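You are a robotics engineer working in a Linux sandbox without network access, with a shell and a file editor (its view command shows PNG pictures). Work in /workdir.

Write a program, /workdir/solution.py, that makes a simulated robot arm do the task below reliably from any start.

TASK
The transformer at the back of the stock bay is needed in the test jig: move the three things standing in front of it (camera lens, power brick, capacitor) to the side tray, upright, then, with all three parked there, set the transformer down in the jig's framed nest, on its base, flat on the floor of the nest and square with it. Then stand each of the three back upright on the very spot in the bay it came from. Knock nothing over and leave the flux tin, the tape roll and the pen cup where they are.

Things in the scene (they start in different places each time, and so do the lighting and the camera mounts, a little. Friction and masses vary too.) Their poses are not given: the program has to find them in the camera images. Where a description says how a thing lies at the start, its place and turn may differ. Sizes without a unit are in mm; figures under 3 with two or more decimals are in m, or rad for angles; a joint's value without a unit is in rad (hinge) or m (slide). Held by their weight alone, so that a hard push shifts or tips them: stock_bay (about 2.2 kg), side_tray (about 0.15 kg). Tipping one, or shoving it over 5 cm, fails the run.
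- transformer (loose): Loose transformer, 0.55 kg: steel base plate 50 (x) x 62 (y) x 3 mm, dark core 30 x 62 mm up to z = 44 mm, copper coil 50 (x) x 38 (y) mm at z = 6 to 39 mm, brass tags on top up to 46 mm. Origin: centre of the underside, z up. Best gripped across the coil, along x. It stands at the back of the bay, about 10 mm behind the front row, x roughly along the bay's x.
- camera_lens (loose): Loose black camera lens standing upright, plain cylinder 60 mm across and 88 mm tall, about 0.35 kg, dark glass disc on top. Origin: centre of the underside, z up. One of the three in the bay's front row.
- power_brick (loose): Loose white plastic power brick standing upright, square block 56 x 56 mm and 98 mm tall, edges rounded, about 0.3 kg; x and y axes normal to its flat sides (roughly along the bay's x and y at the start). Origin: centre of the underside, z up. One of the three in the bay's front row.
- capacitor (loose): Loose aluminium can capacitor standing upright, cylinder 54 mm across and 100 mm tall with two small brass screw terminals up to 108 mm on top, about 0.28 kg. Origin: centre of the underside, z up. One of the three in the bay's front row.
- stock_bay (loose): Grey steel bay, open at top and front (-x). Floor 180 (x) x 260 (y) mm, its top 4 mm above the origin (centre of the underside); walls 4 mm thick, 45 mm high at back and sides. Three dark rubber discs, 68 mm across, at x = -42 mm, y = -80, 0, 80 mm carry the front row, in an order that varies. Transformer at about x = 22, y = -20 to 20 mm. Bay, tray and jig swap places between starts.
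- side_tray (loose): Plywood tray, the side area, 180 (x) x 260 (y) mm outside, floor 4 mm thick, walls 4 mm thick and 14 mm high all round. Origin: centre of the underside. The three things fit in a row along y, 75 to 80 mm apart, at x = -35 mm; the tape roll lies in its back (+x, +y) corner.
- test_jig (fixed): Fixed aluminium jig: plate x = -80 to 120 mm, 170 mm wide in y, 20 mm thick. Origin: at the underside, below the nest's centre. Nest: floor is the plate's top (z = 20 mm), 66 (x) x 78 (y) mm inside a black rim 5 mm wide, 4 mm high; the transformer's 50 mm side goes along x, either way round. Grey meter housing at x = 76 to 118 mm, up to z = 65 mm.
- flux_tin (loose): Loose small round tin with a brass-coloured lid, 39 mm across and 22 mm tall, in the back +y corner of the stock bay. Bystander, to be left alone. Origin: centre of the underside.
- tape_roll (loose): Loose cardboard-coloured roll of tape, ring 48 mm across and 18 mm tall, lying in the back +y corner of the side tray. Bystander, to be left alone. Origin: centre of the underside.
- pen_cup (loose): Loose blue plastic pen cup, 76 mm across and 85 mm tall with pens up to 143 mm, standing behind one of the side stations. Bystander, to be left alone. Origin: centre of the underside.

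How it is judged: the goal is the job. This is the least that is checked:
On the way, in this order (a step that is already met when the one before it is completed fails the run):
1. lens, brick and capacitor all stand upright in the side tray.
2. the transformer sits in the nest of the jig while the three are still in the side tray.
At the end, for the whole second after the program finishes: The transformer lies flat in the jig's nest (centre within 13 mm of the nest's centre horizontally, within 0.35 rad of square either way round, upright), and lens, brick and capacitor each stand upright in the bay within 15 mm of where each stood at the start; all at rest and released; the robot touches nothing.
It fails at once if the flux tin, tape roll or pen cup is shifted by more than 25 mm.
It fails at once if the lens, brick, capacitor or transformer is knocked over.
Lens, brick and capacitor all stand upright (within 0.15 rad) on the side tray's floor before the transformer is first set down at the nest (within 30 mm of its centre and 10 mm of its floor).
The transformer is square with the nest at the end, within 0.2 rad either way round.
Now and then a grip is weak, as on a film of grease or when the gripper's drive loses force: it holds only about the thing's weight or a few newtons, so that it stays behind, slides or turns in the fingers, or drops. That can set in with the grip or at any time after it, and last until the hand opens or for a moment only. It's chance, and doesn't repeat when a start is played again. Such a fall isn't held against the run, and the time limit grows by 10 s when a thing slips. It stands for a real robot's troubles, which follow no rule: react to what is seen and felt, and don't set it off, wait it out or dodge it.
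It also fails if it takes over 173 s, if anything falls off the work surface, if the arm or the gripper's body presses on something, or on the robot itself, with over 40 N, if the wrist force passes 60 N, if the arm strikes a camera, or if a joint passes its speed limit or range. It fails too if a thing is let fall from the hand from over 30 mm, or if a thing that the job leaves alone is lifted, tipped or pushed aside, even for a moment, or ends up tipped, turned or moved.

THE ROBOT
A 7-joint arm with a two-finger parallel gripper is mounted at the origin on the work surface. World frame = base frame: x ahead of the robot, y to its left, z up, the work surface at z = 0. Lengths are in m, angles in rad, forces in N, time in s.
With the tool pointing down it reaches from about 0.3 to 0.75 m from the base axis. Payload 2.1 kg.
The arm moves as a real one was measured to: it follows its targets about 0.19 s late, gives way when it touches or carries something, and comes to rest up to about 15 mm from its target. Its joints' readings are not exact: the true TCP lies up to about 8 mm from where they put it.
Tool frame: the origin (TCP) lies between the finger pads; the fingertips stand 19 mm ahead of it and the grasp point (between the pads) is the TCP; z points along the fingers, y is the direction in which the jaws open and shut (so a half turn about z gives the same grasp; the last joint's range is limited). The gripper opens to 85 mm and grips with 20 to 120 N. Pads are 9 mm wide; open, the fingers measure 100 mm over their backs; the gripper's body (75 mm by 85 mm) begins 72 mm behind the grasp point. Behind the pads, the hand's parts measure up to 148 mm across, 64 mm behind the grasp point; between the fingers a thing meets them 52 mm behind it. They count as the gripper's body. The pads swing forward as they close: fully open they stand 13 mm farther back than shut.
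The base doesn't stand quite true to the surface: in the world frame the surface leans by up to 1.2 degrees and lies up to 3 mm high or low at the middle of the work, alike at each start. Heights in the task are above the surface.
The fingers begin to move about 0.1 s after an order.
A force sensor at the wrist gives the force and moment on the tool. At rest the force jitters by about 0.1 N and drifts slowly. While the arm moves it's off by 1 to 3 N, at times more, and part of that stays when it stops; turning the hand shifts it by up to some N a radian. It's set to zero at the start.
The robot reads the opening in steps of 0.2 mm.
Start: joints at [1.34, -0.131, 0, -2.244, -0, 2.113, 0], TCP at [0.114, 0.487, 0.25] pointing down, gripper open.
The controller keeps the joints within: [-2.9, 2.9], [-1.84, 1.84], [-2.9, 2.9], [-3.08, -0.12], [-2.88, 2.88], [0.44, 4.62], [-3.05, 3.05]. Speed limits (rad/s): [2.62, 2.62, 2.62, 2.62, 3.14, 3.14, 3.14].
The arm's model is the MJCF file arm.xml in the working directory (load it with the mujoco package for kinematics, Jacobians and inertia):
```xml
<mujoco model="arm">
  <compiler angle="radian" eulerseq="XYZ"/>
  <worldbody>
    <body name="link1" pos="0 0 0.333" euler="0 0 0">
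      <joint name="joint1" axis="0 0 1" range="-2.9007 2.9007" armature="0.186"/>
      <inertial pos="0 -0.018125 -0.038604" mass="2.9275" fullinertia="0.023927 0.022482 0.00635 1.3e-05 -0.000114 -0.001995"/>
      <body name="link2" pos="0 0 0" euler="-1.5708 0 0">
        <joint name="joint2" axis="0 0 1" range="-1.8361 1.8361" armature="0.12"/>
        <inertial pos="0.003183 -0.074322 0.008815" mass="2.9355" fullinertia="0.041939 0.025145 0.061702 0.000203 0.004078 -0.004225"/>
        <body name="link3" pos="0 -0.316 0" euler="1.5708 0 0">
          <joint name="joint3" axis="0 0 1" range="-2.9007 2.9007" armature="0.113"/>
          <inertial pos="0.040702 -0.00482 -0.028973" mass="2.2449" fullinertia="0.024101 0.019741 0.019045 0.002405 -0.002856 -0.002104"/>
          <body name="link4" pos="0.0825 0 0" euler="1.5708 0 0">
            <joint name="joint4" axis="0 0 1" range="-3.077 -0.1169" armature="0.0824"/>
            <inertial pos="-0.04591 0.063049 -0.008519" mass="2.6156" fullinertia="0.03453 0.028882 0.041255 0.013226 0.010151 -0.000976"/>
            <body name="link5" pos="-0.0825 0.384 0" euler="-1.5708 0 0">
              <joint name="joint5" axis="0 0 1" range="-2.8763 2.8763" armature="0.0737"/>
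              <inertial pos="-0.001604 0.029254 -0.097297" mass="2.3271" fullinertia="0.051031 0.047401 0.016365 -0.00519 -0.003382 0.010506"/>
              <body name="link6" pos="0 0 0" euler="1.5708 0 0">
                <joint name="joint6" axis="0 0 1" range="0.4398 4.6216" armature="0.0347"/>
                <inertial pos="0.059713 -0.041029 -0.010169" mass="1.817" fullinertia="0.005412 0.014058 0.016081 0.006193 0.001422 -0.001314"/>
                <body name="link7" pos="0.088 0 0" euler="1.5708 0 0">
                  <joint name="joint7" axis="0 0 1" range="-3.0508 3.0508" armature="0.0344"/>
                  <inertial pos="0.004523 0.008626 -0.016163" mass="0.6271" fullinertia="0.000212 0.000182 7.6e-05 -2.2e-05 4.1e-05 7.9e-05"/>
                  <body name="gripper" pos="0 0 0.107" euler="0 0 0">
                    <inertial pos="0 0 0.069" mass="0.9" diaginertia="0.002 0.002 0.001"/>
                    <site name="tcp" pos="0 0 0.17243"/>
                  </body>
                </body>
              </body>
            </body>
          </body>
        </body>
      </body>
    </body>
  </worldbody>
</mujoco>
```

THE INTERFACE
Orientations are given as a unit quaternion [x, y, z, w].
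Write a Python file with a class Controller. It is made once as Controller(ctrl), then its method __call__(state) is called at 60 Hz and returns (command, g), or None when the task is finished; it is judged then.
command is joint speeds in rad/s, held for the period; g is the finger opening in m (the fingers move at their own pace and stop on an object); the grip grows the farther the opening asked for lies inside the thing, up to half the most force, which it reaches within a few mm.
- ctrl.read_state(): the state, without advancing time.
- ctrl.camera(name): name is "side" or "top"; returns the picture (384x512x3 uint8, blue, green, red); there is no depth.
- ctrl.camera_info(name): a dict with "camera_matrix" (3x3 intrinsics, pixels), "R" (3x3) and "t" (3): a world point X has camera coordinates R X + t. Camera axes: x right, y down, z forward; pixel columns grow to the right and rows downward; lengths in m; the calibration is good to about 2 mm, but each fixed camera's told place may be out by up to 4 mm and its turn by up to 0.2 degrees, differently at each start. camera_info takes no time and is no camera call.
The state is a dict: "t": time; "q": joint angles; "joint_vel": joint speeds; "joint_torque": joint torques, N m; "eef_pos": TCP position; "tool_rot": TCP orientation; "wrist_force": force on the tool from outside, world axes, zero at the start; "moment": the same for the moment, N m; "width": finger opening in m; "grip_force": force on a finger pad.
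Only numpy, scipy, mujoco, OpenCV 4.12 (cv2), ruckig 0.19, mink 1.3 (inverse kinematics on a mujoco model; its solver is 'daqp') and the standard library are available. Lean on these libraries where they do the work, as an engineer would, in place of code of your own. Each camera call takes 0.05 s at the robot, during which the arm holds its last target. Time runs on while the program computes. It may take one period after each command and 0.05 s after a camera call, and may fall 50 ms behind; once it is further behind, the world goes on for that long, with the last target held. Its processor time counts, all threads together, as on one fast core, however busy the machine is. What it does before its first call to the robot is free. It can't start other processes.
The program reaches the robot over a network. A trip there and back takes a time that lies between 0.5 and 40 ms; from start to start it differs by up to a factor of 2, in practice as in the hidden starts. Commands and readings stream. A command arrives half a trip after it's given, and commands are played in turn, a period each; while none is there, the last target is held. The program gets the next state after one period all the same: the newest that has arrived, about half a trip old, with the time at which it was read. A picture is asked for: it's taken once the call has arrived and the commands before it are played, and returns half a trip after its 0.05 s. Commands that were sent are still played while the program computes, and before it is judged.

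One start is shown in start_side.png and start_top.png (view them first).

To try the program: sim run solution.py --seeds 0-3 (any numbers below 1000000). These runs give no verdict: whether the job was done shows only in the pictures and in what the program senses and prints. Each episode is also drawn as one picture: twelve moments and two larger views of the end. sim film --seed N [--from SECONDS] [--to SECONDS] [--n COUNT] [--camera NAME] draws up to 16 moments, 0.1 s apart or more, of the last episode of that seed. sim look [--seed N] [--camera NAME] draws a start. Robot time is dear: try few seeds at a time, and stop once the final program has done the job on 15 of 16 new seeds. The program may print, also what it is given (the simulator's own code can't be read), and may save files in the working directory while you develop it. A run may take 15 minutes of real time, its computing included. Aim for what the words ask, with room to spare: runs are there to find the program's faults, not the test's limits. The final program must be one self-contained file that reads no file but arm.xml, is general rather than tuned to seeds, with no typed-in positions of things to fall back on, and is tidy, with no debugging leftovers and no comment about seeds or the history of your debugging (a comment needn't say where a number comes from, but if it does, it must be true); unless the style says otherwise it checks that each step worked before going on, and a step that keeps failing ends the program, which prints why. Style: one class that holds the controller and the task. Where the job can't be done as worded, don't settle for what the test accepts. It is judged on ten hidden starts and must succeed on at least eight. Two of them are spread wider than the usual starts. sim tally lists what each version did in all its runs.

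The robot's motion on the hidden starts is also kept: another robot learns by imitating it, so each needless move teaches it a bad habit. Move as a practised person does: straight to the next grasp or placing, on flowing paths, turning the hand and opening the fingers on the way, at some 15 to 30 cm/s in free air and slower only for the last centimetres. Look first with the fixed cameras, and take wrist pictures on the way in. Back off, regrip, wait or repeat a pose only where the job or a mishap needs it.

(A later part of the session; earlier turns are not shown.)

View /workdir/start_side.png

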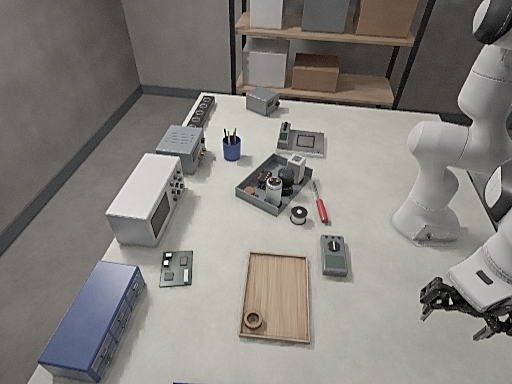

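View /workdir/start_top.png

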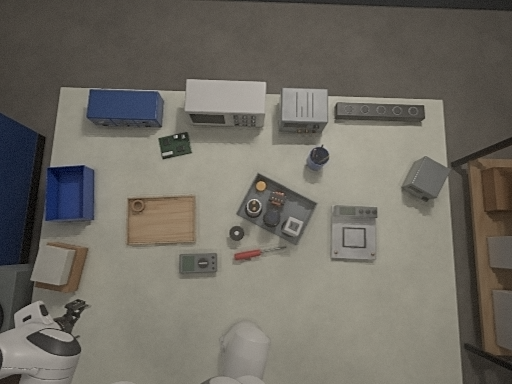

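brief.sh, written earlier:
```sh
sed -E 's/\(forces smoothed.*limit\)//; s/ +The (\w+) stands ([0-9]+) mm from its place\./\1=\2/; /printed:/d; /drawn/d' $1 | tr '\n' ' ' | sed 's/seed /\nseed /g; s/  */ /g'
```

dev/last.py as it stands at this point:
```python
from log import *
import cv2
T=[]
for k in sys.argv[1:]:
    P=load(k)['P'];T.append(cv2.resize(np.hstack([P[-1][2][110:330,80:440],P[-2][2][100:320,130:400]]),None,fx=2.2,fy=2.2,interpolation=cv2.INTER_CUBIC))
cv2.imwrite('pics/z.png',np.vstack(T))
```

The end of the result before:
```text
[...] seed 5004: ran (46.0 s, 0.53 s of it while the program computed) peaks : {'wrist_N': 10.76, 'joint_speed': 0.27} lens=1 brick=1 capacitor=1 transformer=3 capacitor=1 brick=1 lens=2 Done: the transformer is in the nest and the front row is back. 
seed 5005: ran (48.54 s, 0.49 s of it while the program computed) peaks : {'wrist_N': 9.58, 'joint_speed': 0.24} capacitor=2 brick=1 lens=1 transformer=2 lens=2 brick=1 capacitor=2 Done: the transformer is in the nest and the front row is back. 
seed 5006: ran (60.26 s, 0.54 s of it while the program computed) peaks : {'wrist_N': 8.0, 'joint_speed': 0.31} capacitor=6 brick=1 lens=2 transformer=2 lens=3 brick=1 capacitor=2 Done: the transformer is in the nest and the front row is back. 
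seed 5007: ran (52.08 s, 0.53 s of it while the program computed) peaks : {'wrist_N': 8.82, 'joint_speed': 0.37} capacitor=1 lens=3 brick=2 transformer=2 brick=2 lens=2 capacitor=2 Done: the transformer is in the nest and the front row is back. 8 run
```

```bash
cd /workdir; sim run solution.py --seeds 5008-5015 > dev/f2.txt; bash dev/brief.sh dev/f2.txt; echo; sim tally | tail -9; python - <<'E'
import cv2,glob,numpy as np
F=sorted(glob.glob('pics/film_*_50??.png'),key=lambda f:f[-8:]);print(len(F));T=[]
for f in F:
    im=cv2.imread(f)[675:,600:][105:450,150:470];im=cv2.resize(im,None,fx=1.4,fy=1.4,interpolation=cv2.INTER_CUBIC);cv2.putText(im,f[-8:-4],(5,20),0,.7,(0,0,255),2);T.append(im)
T+=[T[0]*0]*(-len(T)%4);cv2.imwrite('pics/z.png',np.vstack([np.hstack(T[j:j+4]) for j in range(0,len(T),4)]))
E
```

View /workdir/pics/z.png

```text

seed 5008: ran (50.69 s, 0.48 s of it while the program computed) peaks : {'wrist_N': 9.03, 'joint_speed': 0.29} lens=1 brick=2 capacitor=2 transformer=1 capacitor=3 brick=2 lens=0 Done: the transformer is in the nest and the front row is back. 
seed 5009: ran (54.47 s, 0.56 s of it while the program computed) peaks : {'wrist_N': 9.43, 'joint_speed': 0.32} brick=2 capacitor=3 lens=2 transformer=2 lens=1 capacitor=3 brick=2 Done: the transformer is in the nest and the front row is back. 
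seed 5010: ran (46.7 s, 0.5 s of it while the program computed) peaks : {'wrist_N': 8.99, 'joint_speed': 0.28} brick=2 lens=1 capacitor=1 transformer=1 capacitor=2 lens=3 brick=1 Done: the transformer is in the nest and the front row is back. 
seed 5011: ran (48.67 s, 0.53 s of it while the program computed) peaks : {'wrist_N': 8.78, 'joint_speed': 0.27} capacitor=1 lens=1 brick=1 transformer=3 brick=2 lens=1 capacitor=2 Done: the transformer is in the nest and the front row is back. 
seed 5012: ran (57.28 s, 0.56 s of it while the program computed) peaks : {'wrist_N': 8.27, 'joint_speed': 0.27} capacitor=3 brick=1 lens=1 transformer=2 lens=1 brick=1 capacitor=3 Done: the transformer is in the nest and the front row is back. 
seed 5013: ran (65.28 s, 0.54 s of it while the program computed) peaks : {'wrist_N': 11.91, 'joint_speed': 0.35} lens=2 brick=1 capacitor=1 transformer=1 capacitor=3 brick=1 lens=1 Done: the transformer is in the nest and the front row is back. 
seed 5014: ran (48.92 s, 0.54 s of it while the program computed) peaks : {'wrist_N': 10.21, 'joint_speed': 0.32} lens=3 capacitor=4 brick=1 transformer=2 brick=1 capacitor=2 lens=1 Done: the transformer is in the nest and the front row is back. 
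seed 5015: ran (56.3 s, 0.54 s of it while the program computed) peaks : {'wrist_N': 9.34, 'joint_speed': 0.37} capacitor=3 brick=1 lens=2 transformer=2 lens=3 brick=2 capacitor=2 Done: the transformer is in the nest and the front row is back. 8 run 
version 6, dev/logged.py: 6 runs, on seeds 11,14-16,21,23; peak wrist force 12 N, highest fall 0 mm, largest shift of a thing to be left alone 4 mm
version 7, dev/faulted.py: 4 runs, on seeds 30-33; peak wrist force 16 N, highest fall 68 mm, largest shift of a thing to be left alone 616 mm
version 8, dev/grab.py: 60 runs, on seeds 100-159; peak wrist force 0 N, highest fall 0 mm, largest shift of a thing to be left alone 0 mm
version 9, dev/faulted.py: 2 runs, on seeds 34-35; peak wrist force 36 N, highest fall 45 mm, largest shift of a thing to be left alone 4 mm
version 10, dev/faulted.py: 1 runs, on seeds 0; peak wrist force 7 N, highest fall 78 mm, largest shift of a thing to be left alone 528 mm
version 11, dev/faulted.py: 1 runs, on seeds 4; peak wrist force 17 N, highest fall 75 mm, largest shift of a thing to be left alone 3 mm
version 12, dev/faulted.py: 1 runs, on seeds 34; peak wrist force 26 N, highest fall 14 mm, largest shift of a thing to be left alone 1 mm
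version 13, dev/logged.py: 4 runs, on seeds 101,126,133,145; peak wrist force 9 N, highest fall 0 mm, largest shift of a thing to be left alone 3 mm
version 14, solution.py as it stands: 16 runs, on seeds 5000-5015; peak wrist force 12 N, highest fall 0 mm, largest shift of a thing to be left alone 3 mm
16
```

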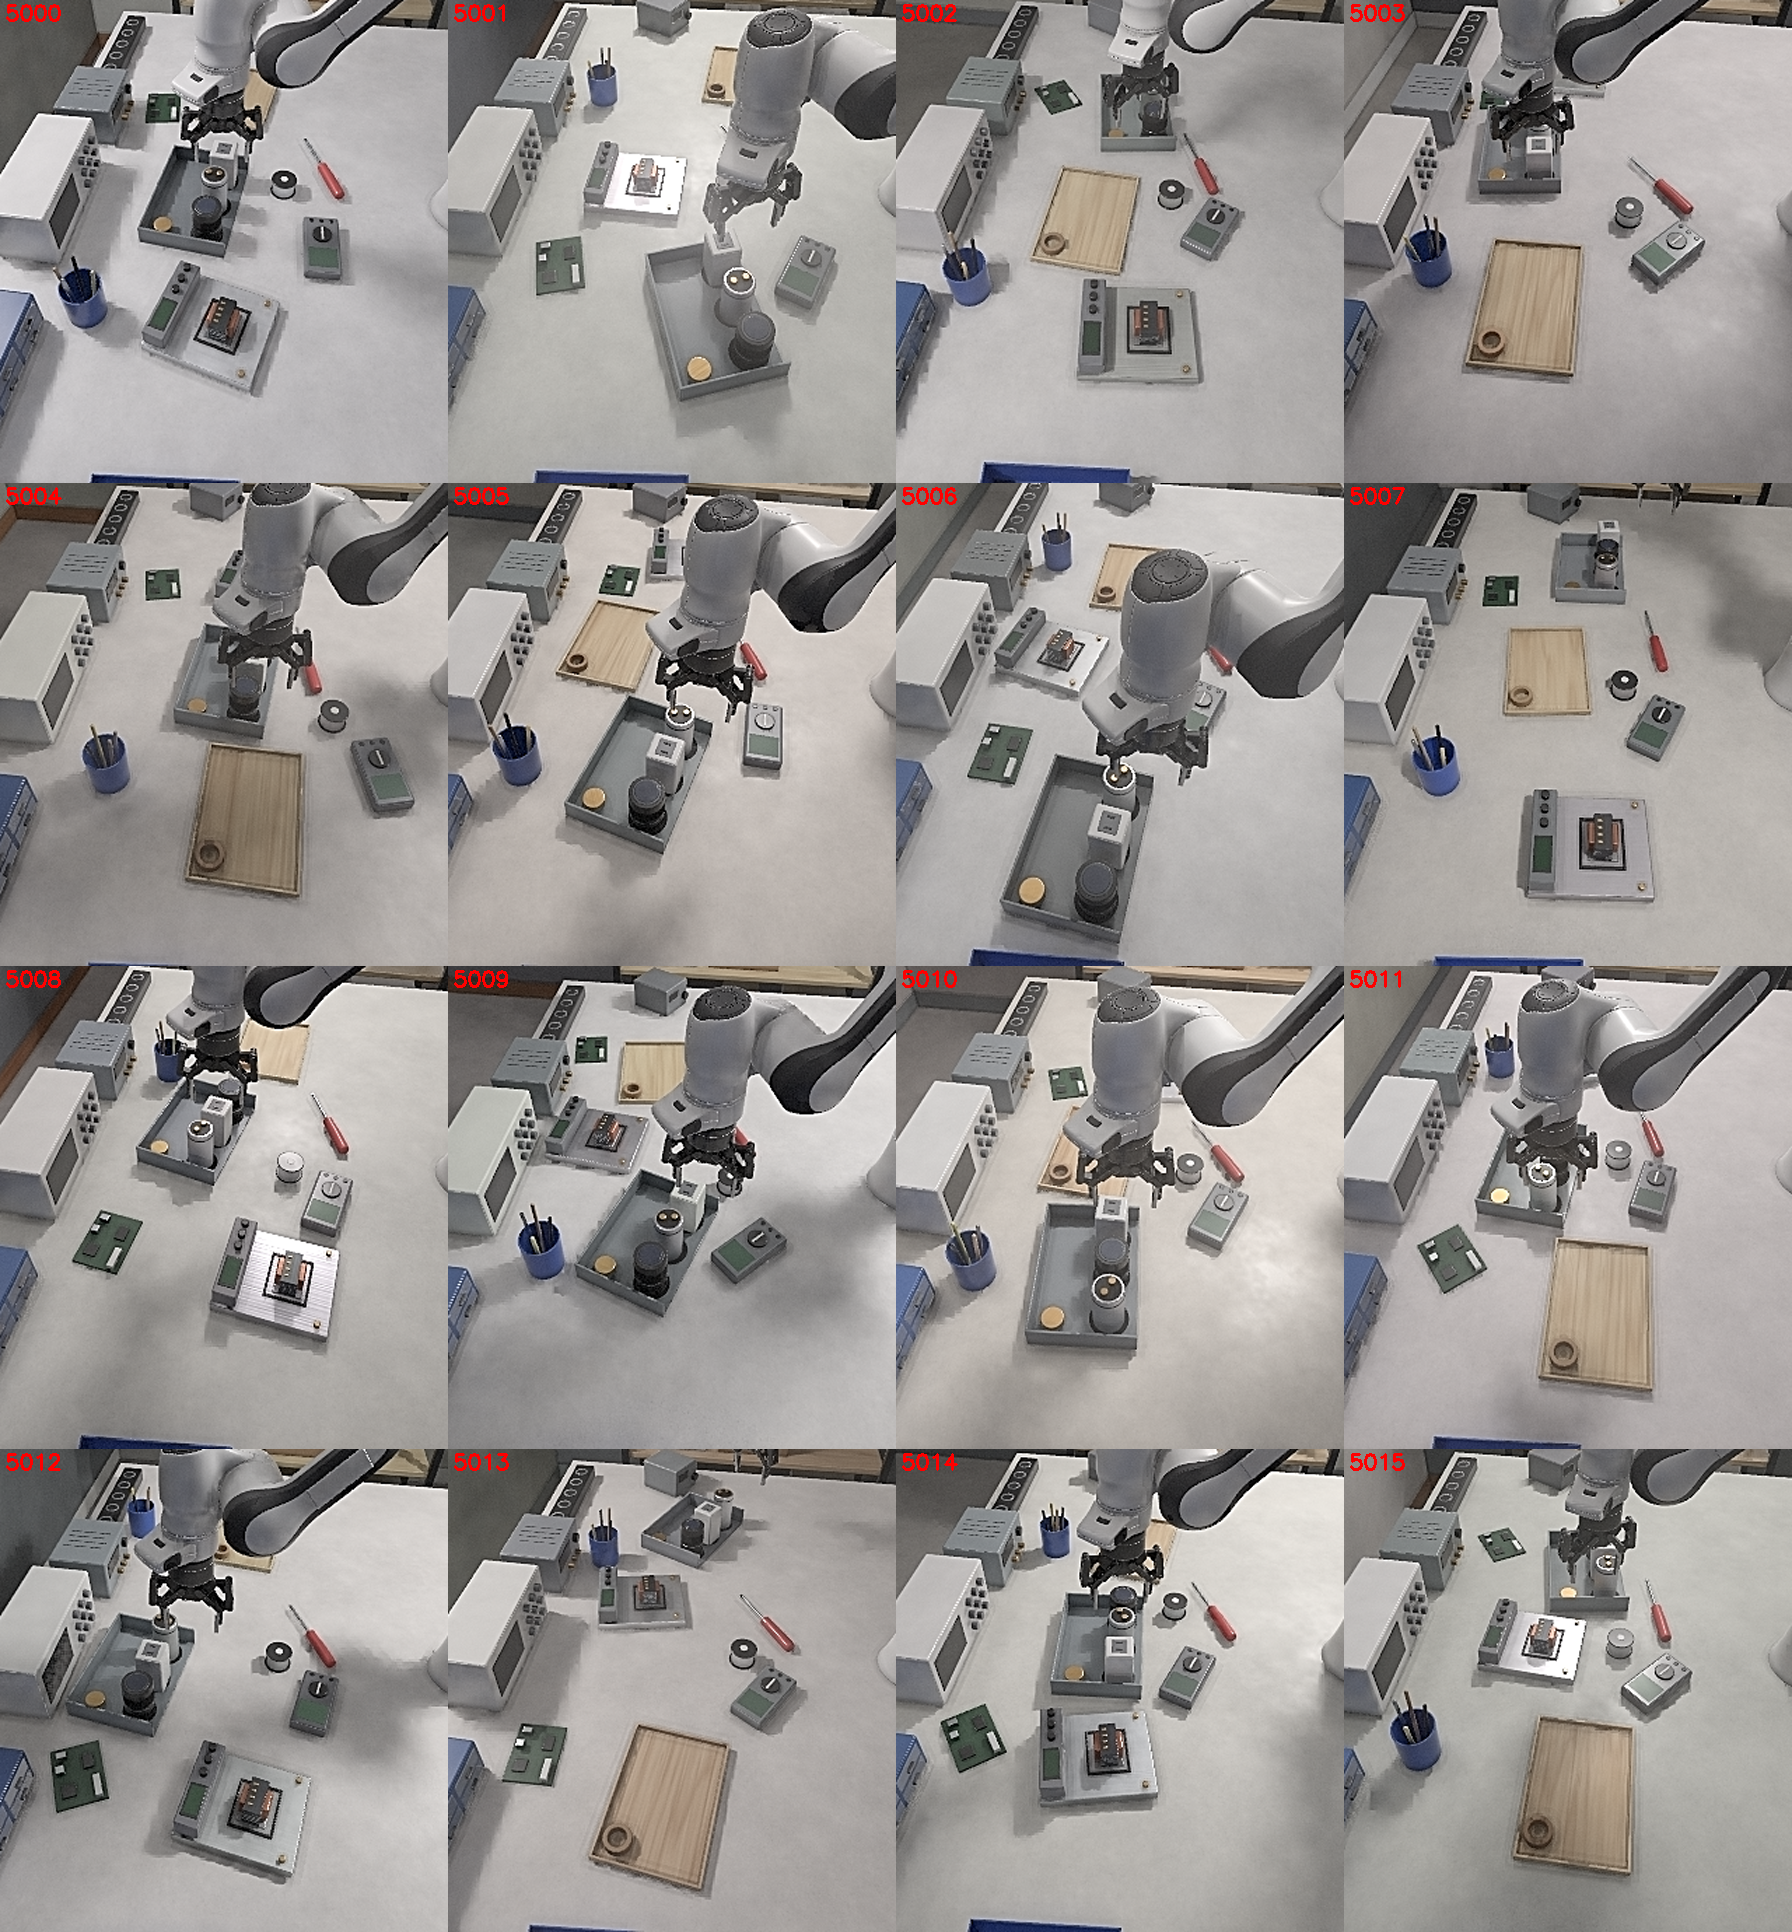

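```bash
cd /workdir; python - <<'E'
import cv2,glob,numpy as np
T=[cv2.resize(cv2.imread(glob.glob(f'pics/film_*_{k}.png')[0])[675:,:600][140:340,130:500],None,fx=2.3,fy=2.3,interpolation=cv2.INTER_CUBIC) for k in(5003,5004,5005,5010,5011,5002)]
cv2.imwrite('pics/z.png',np.vstack([np.hstack(T[j:j+2]) for j in(0,2,4)]))
E
grep -n -i -E 'seed|debug|pickle|open\(' solution.py; wc -l solution.py
```

View /workdir/pics/z.png

```text
841 solution.py
```

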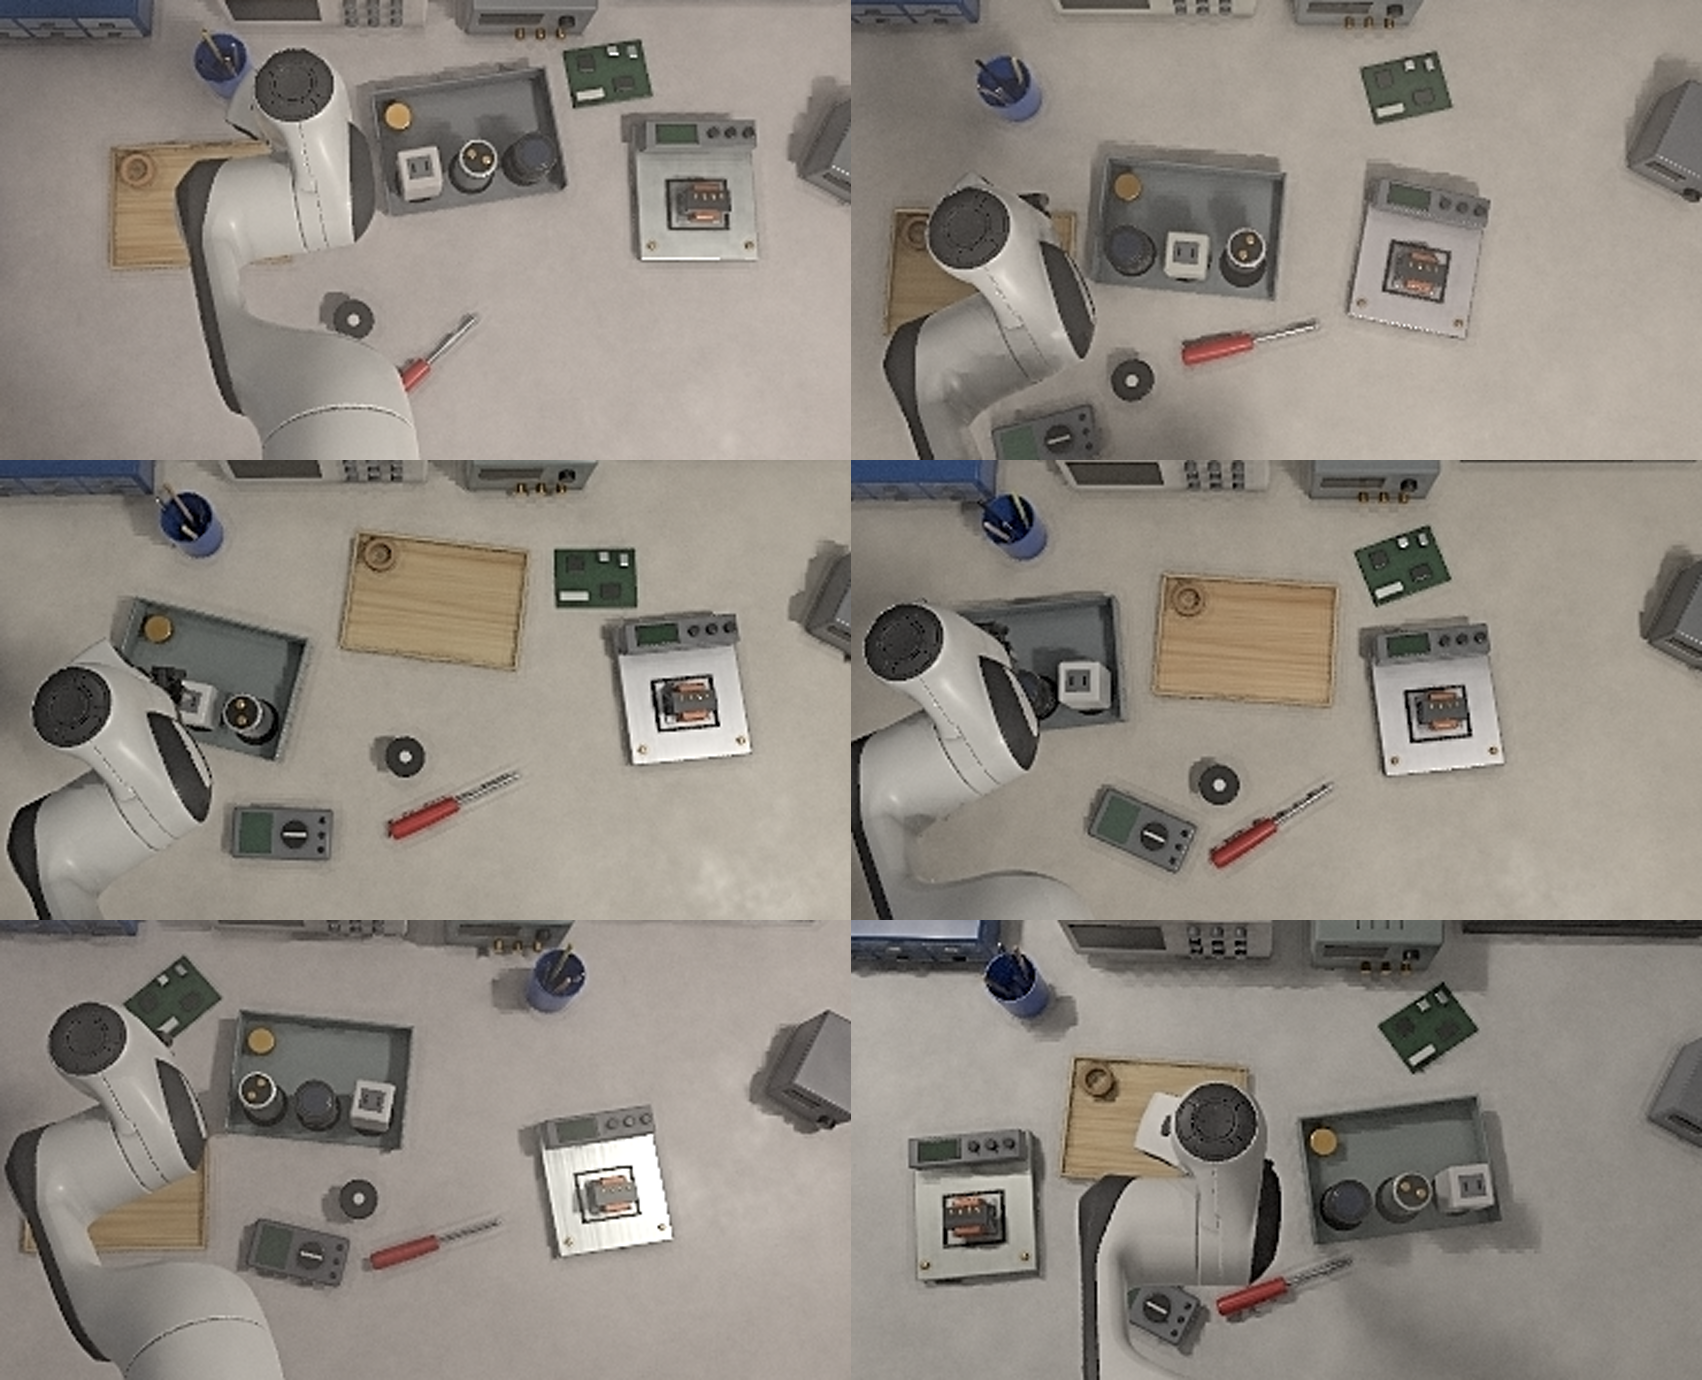

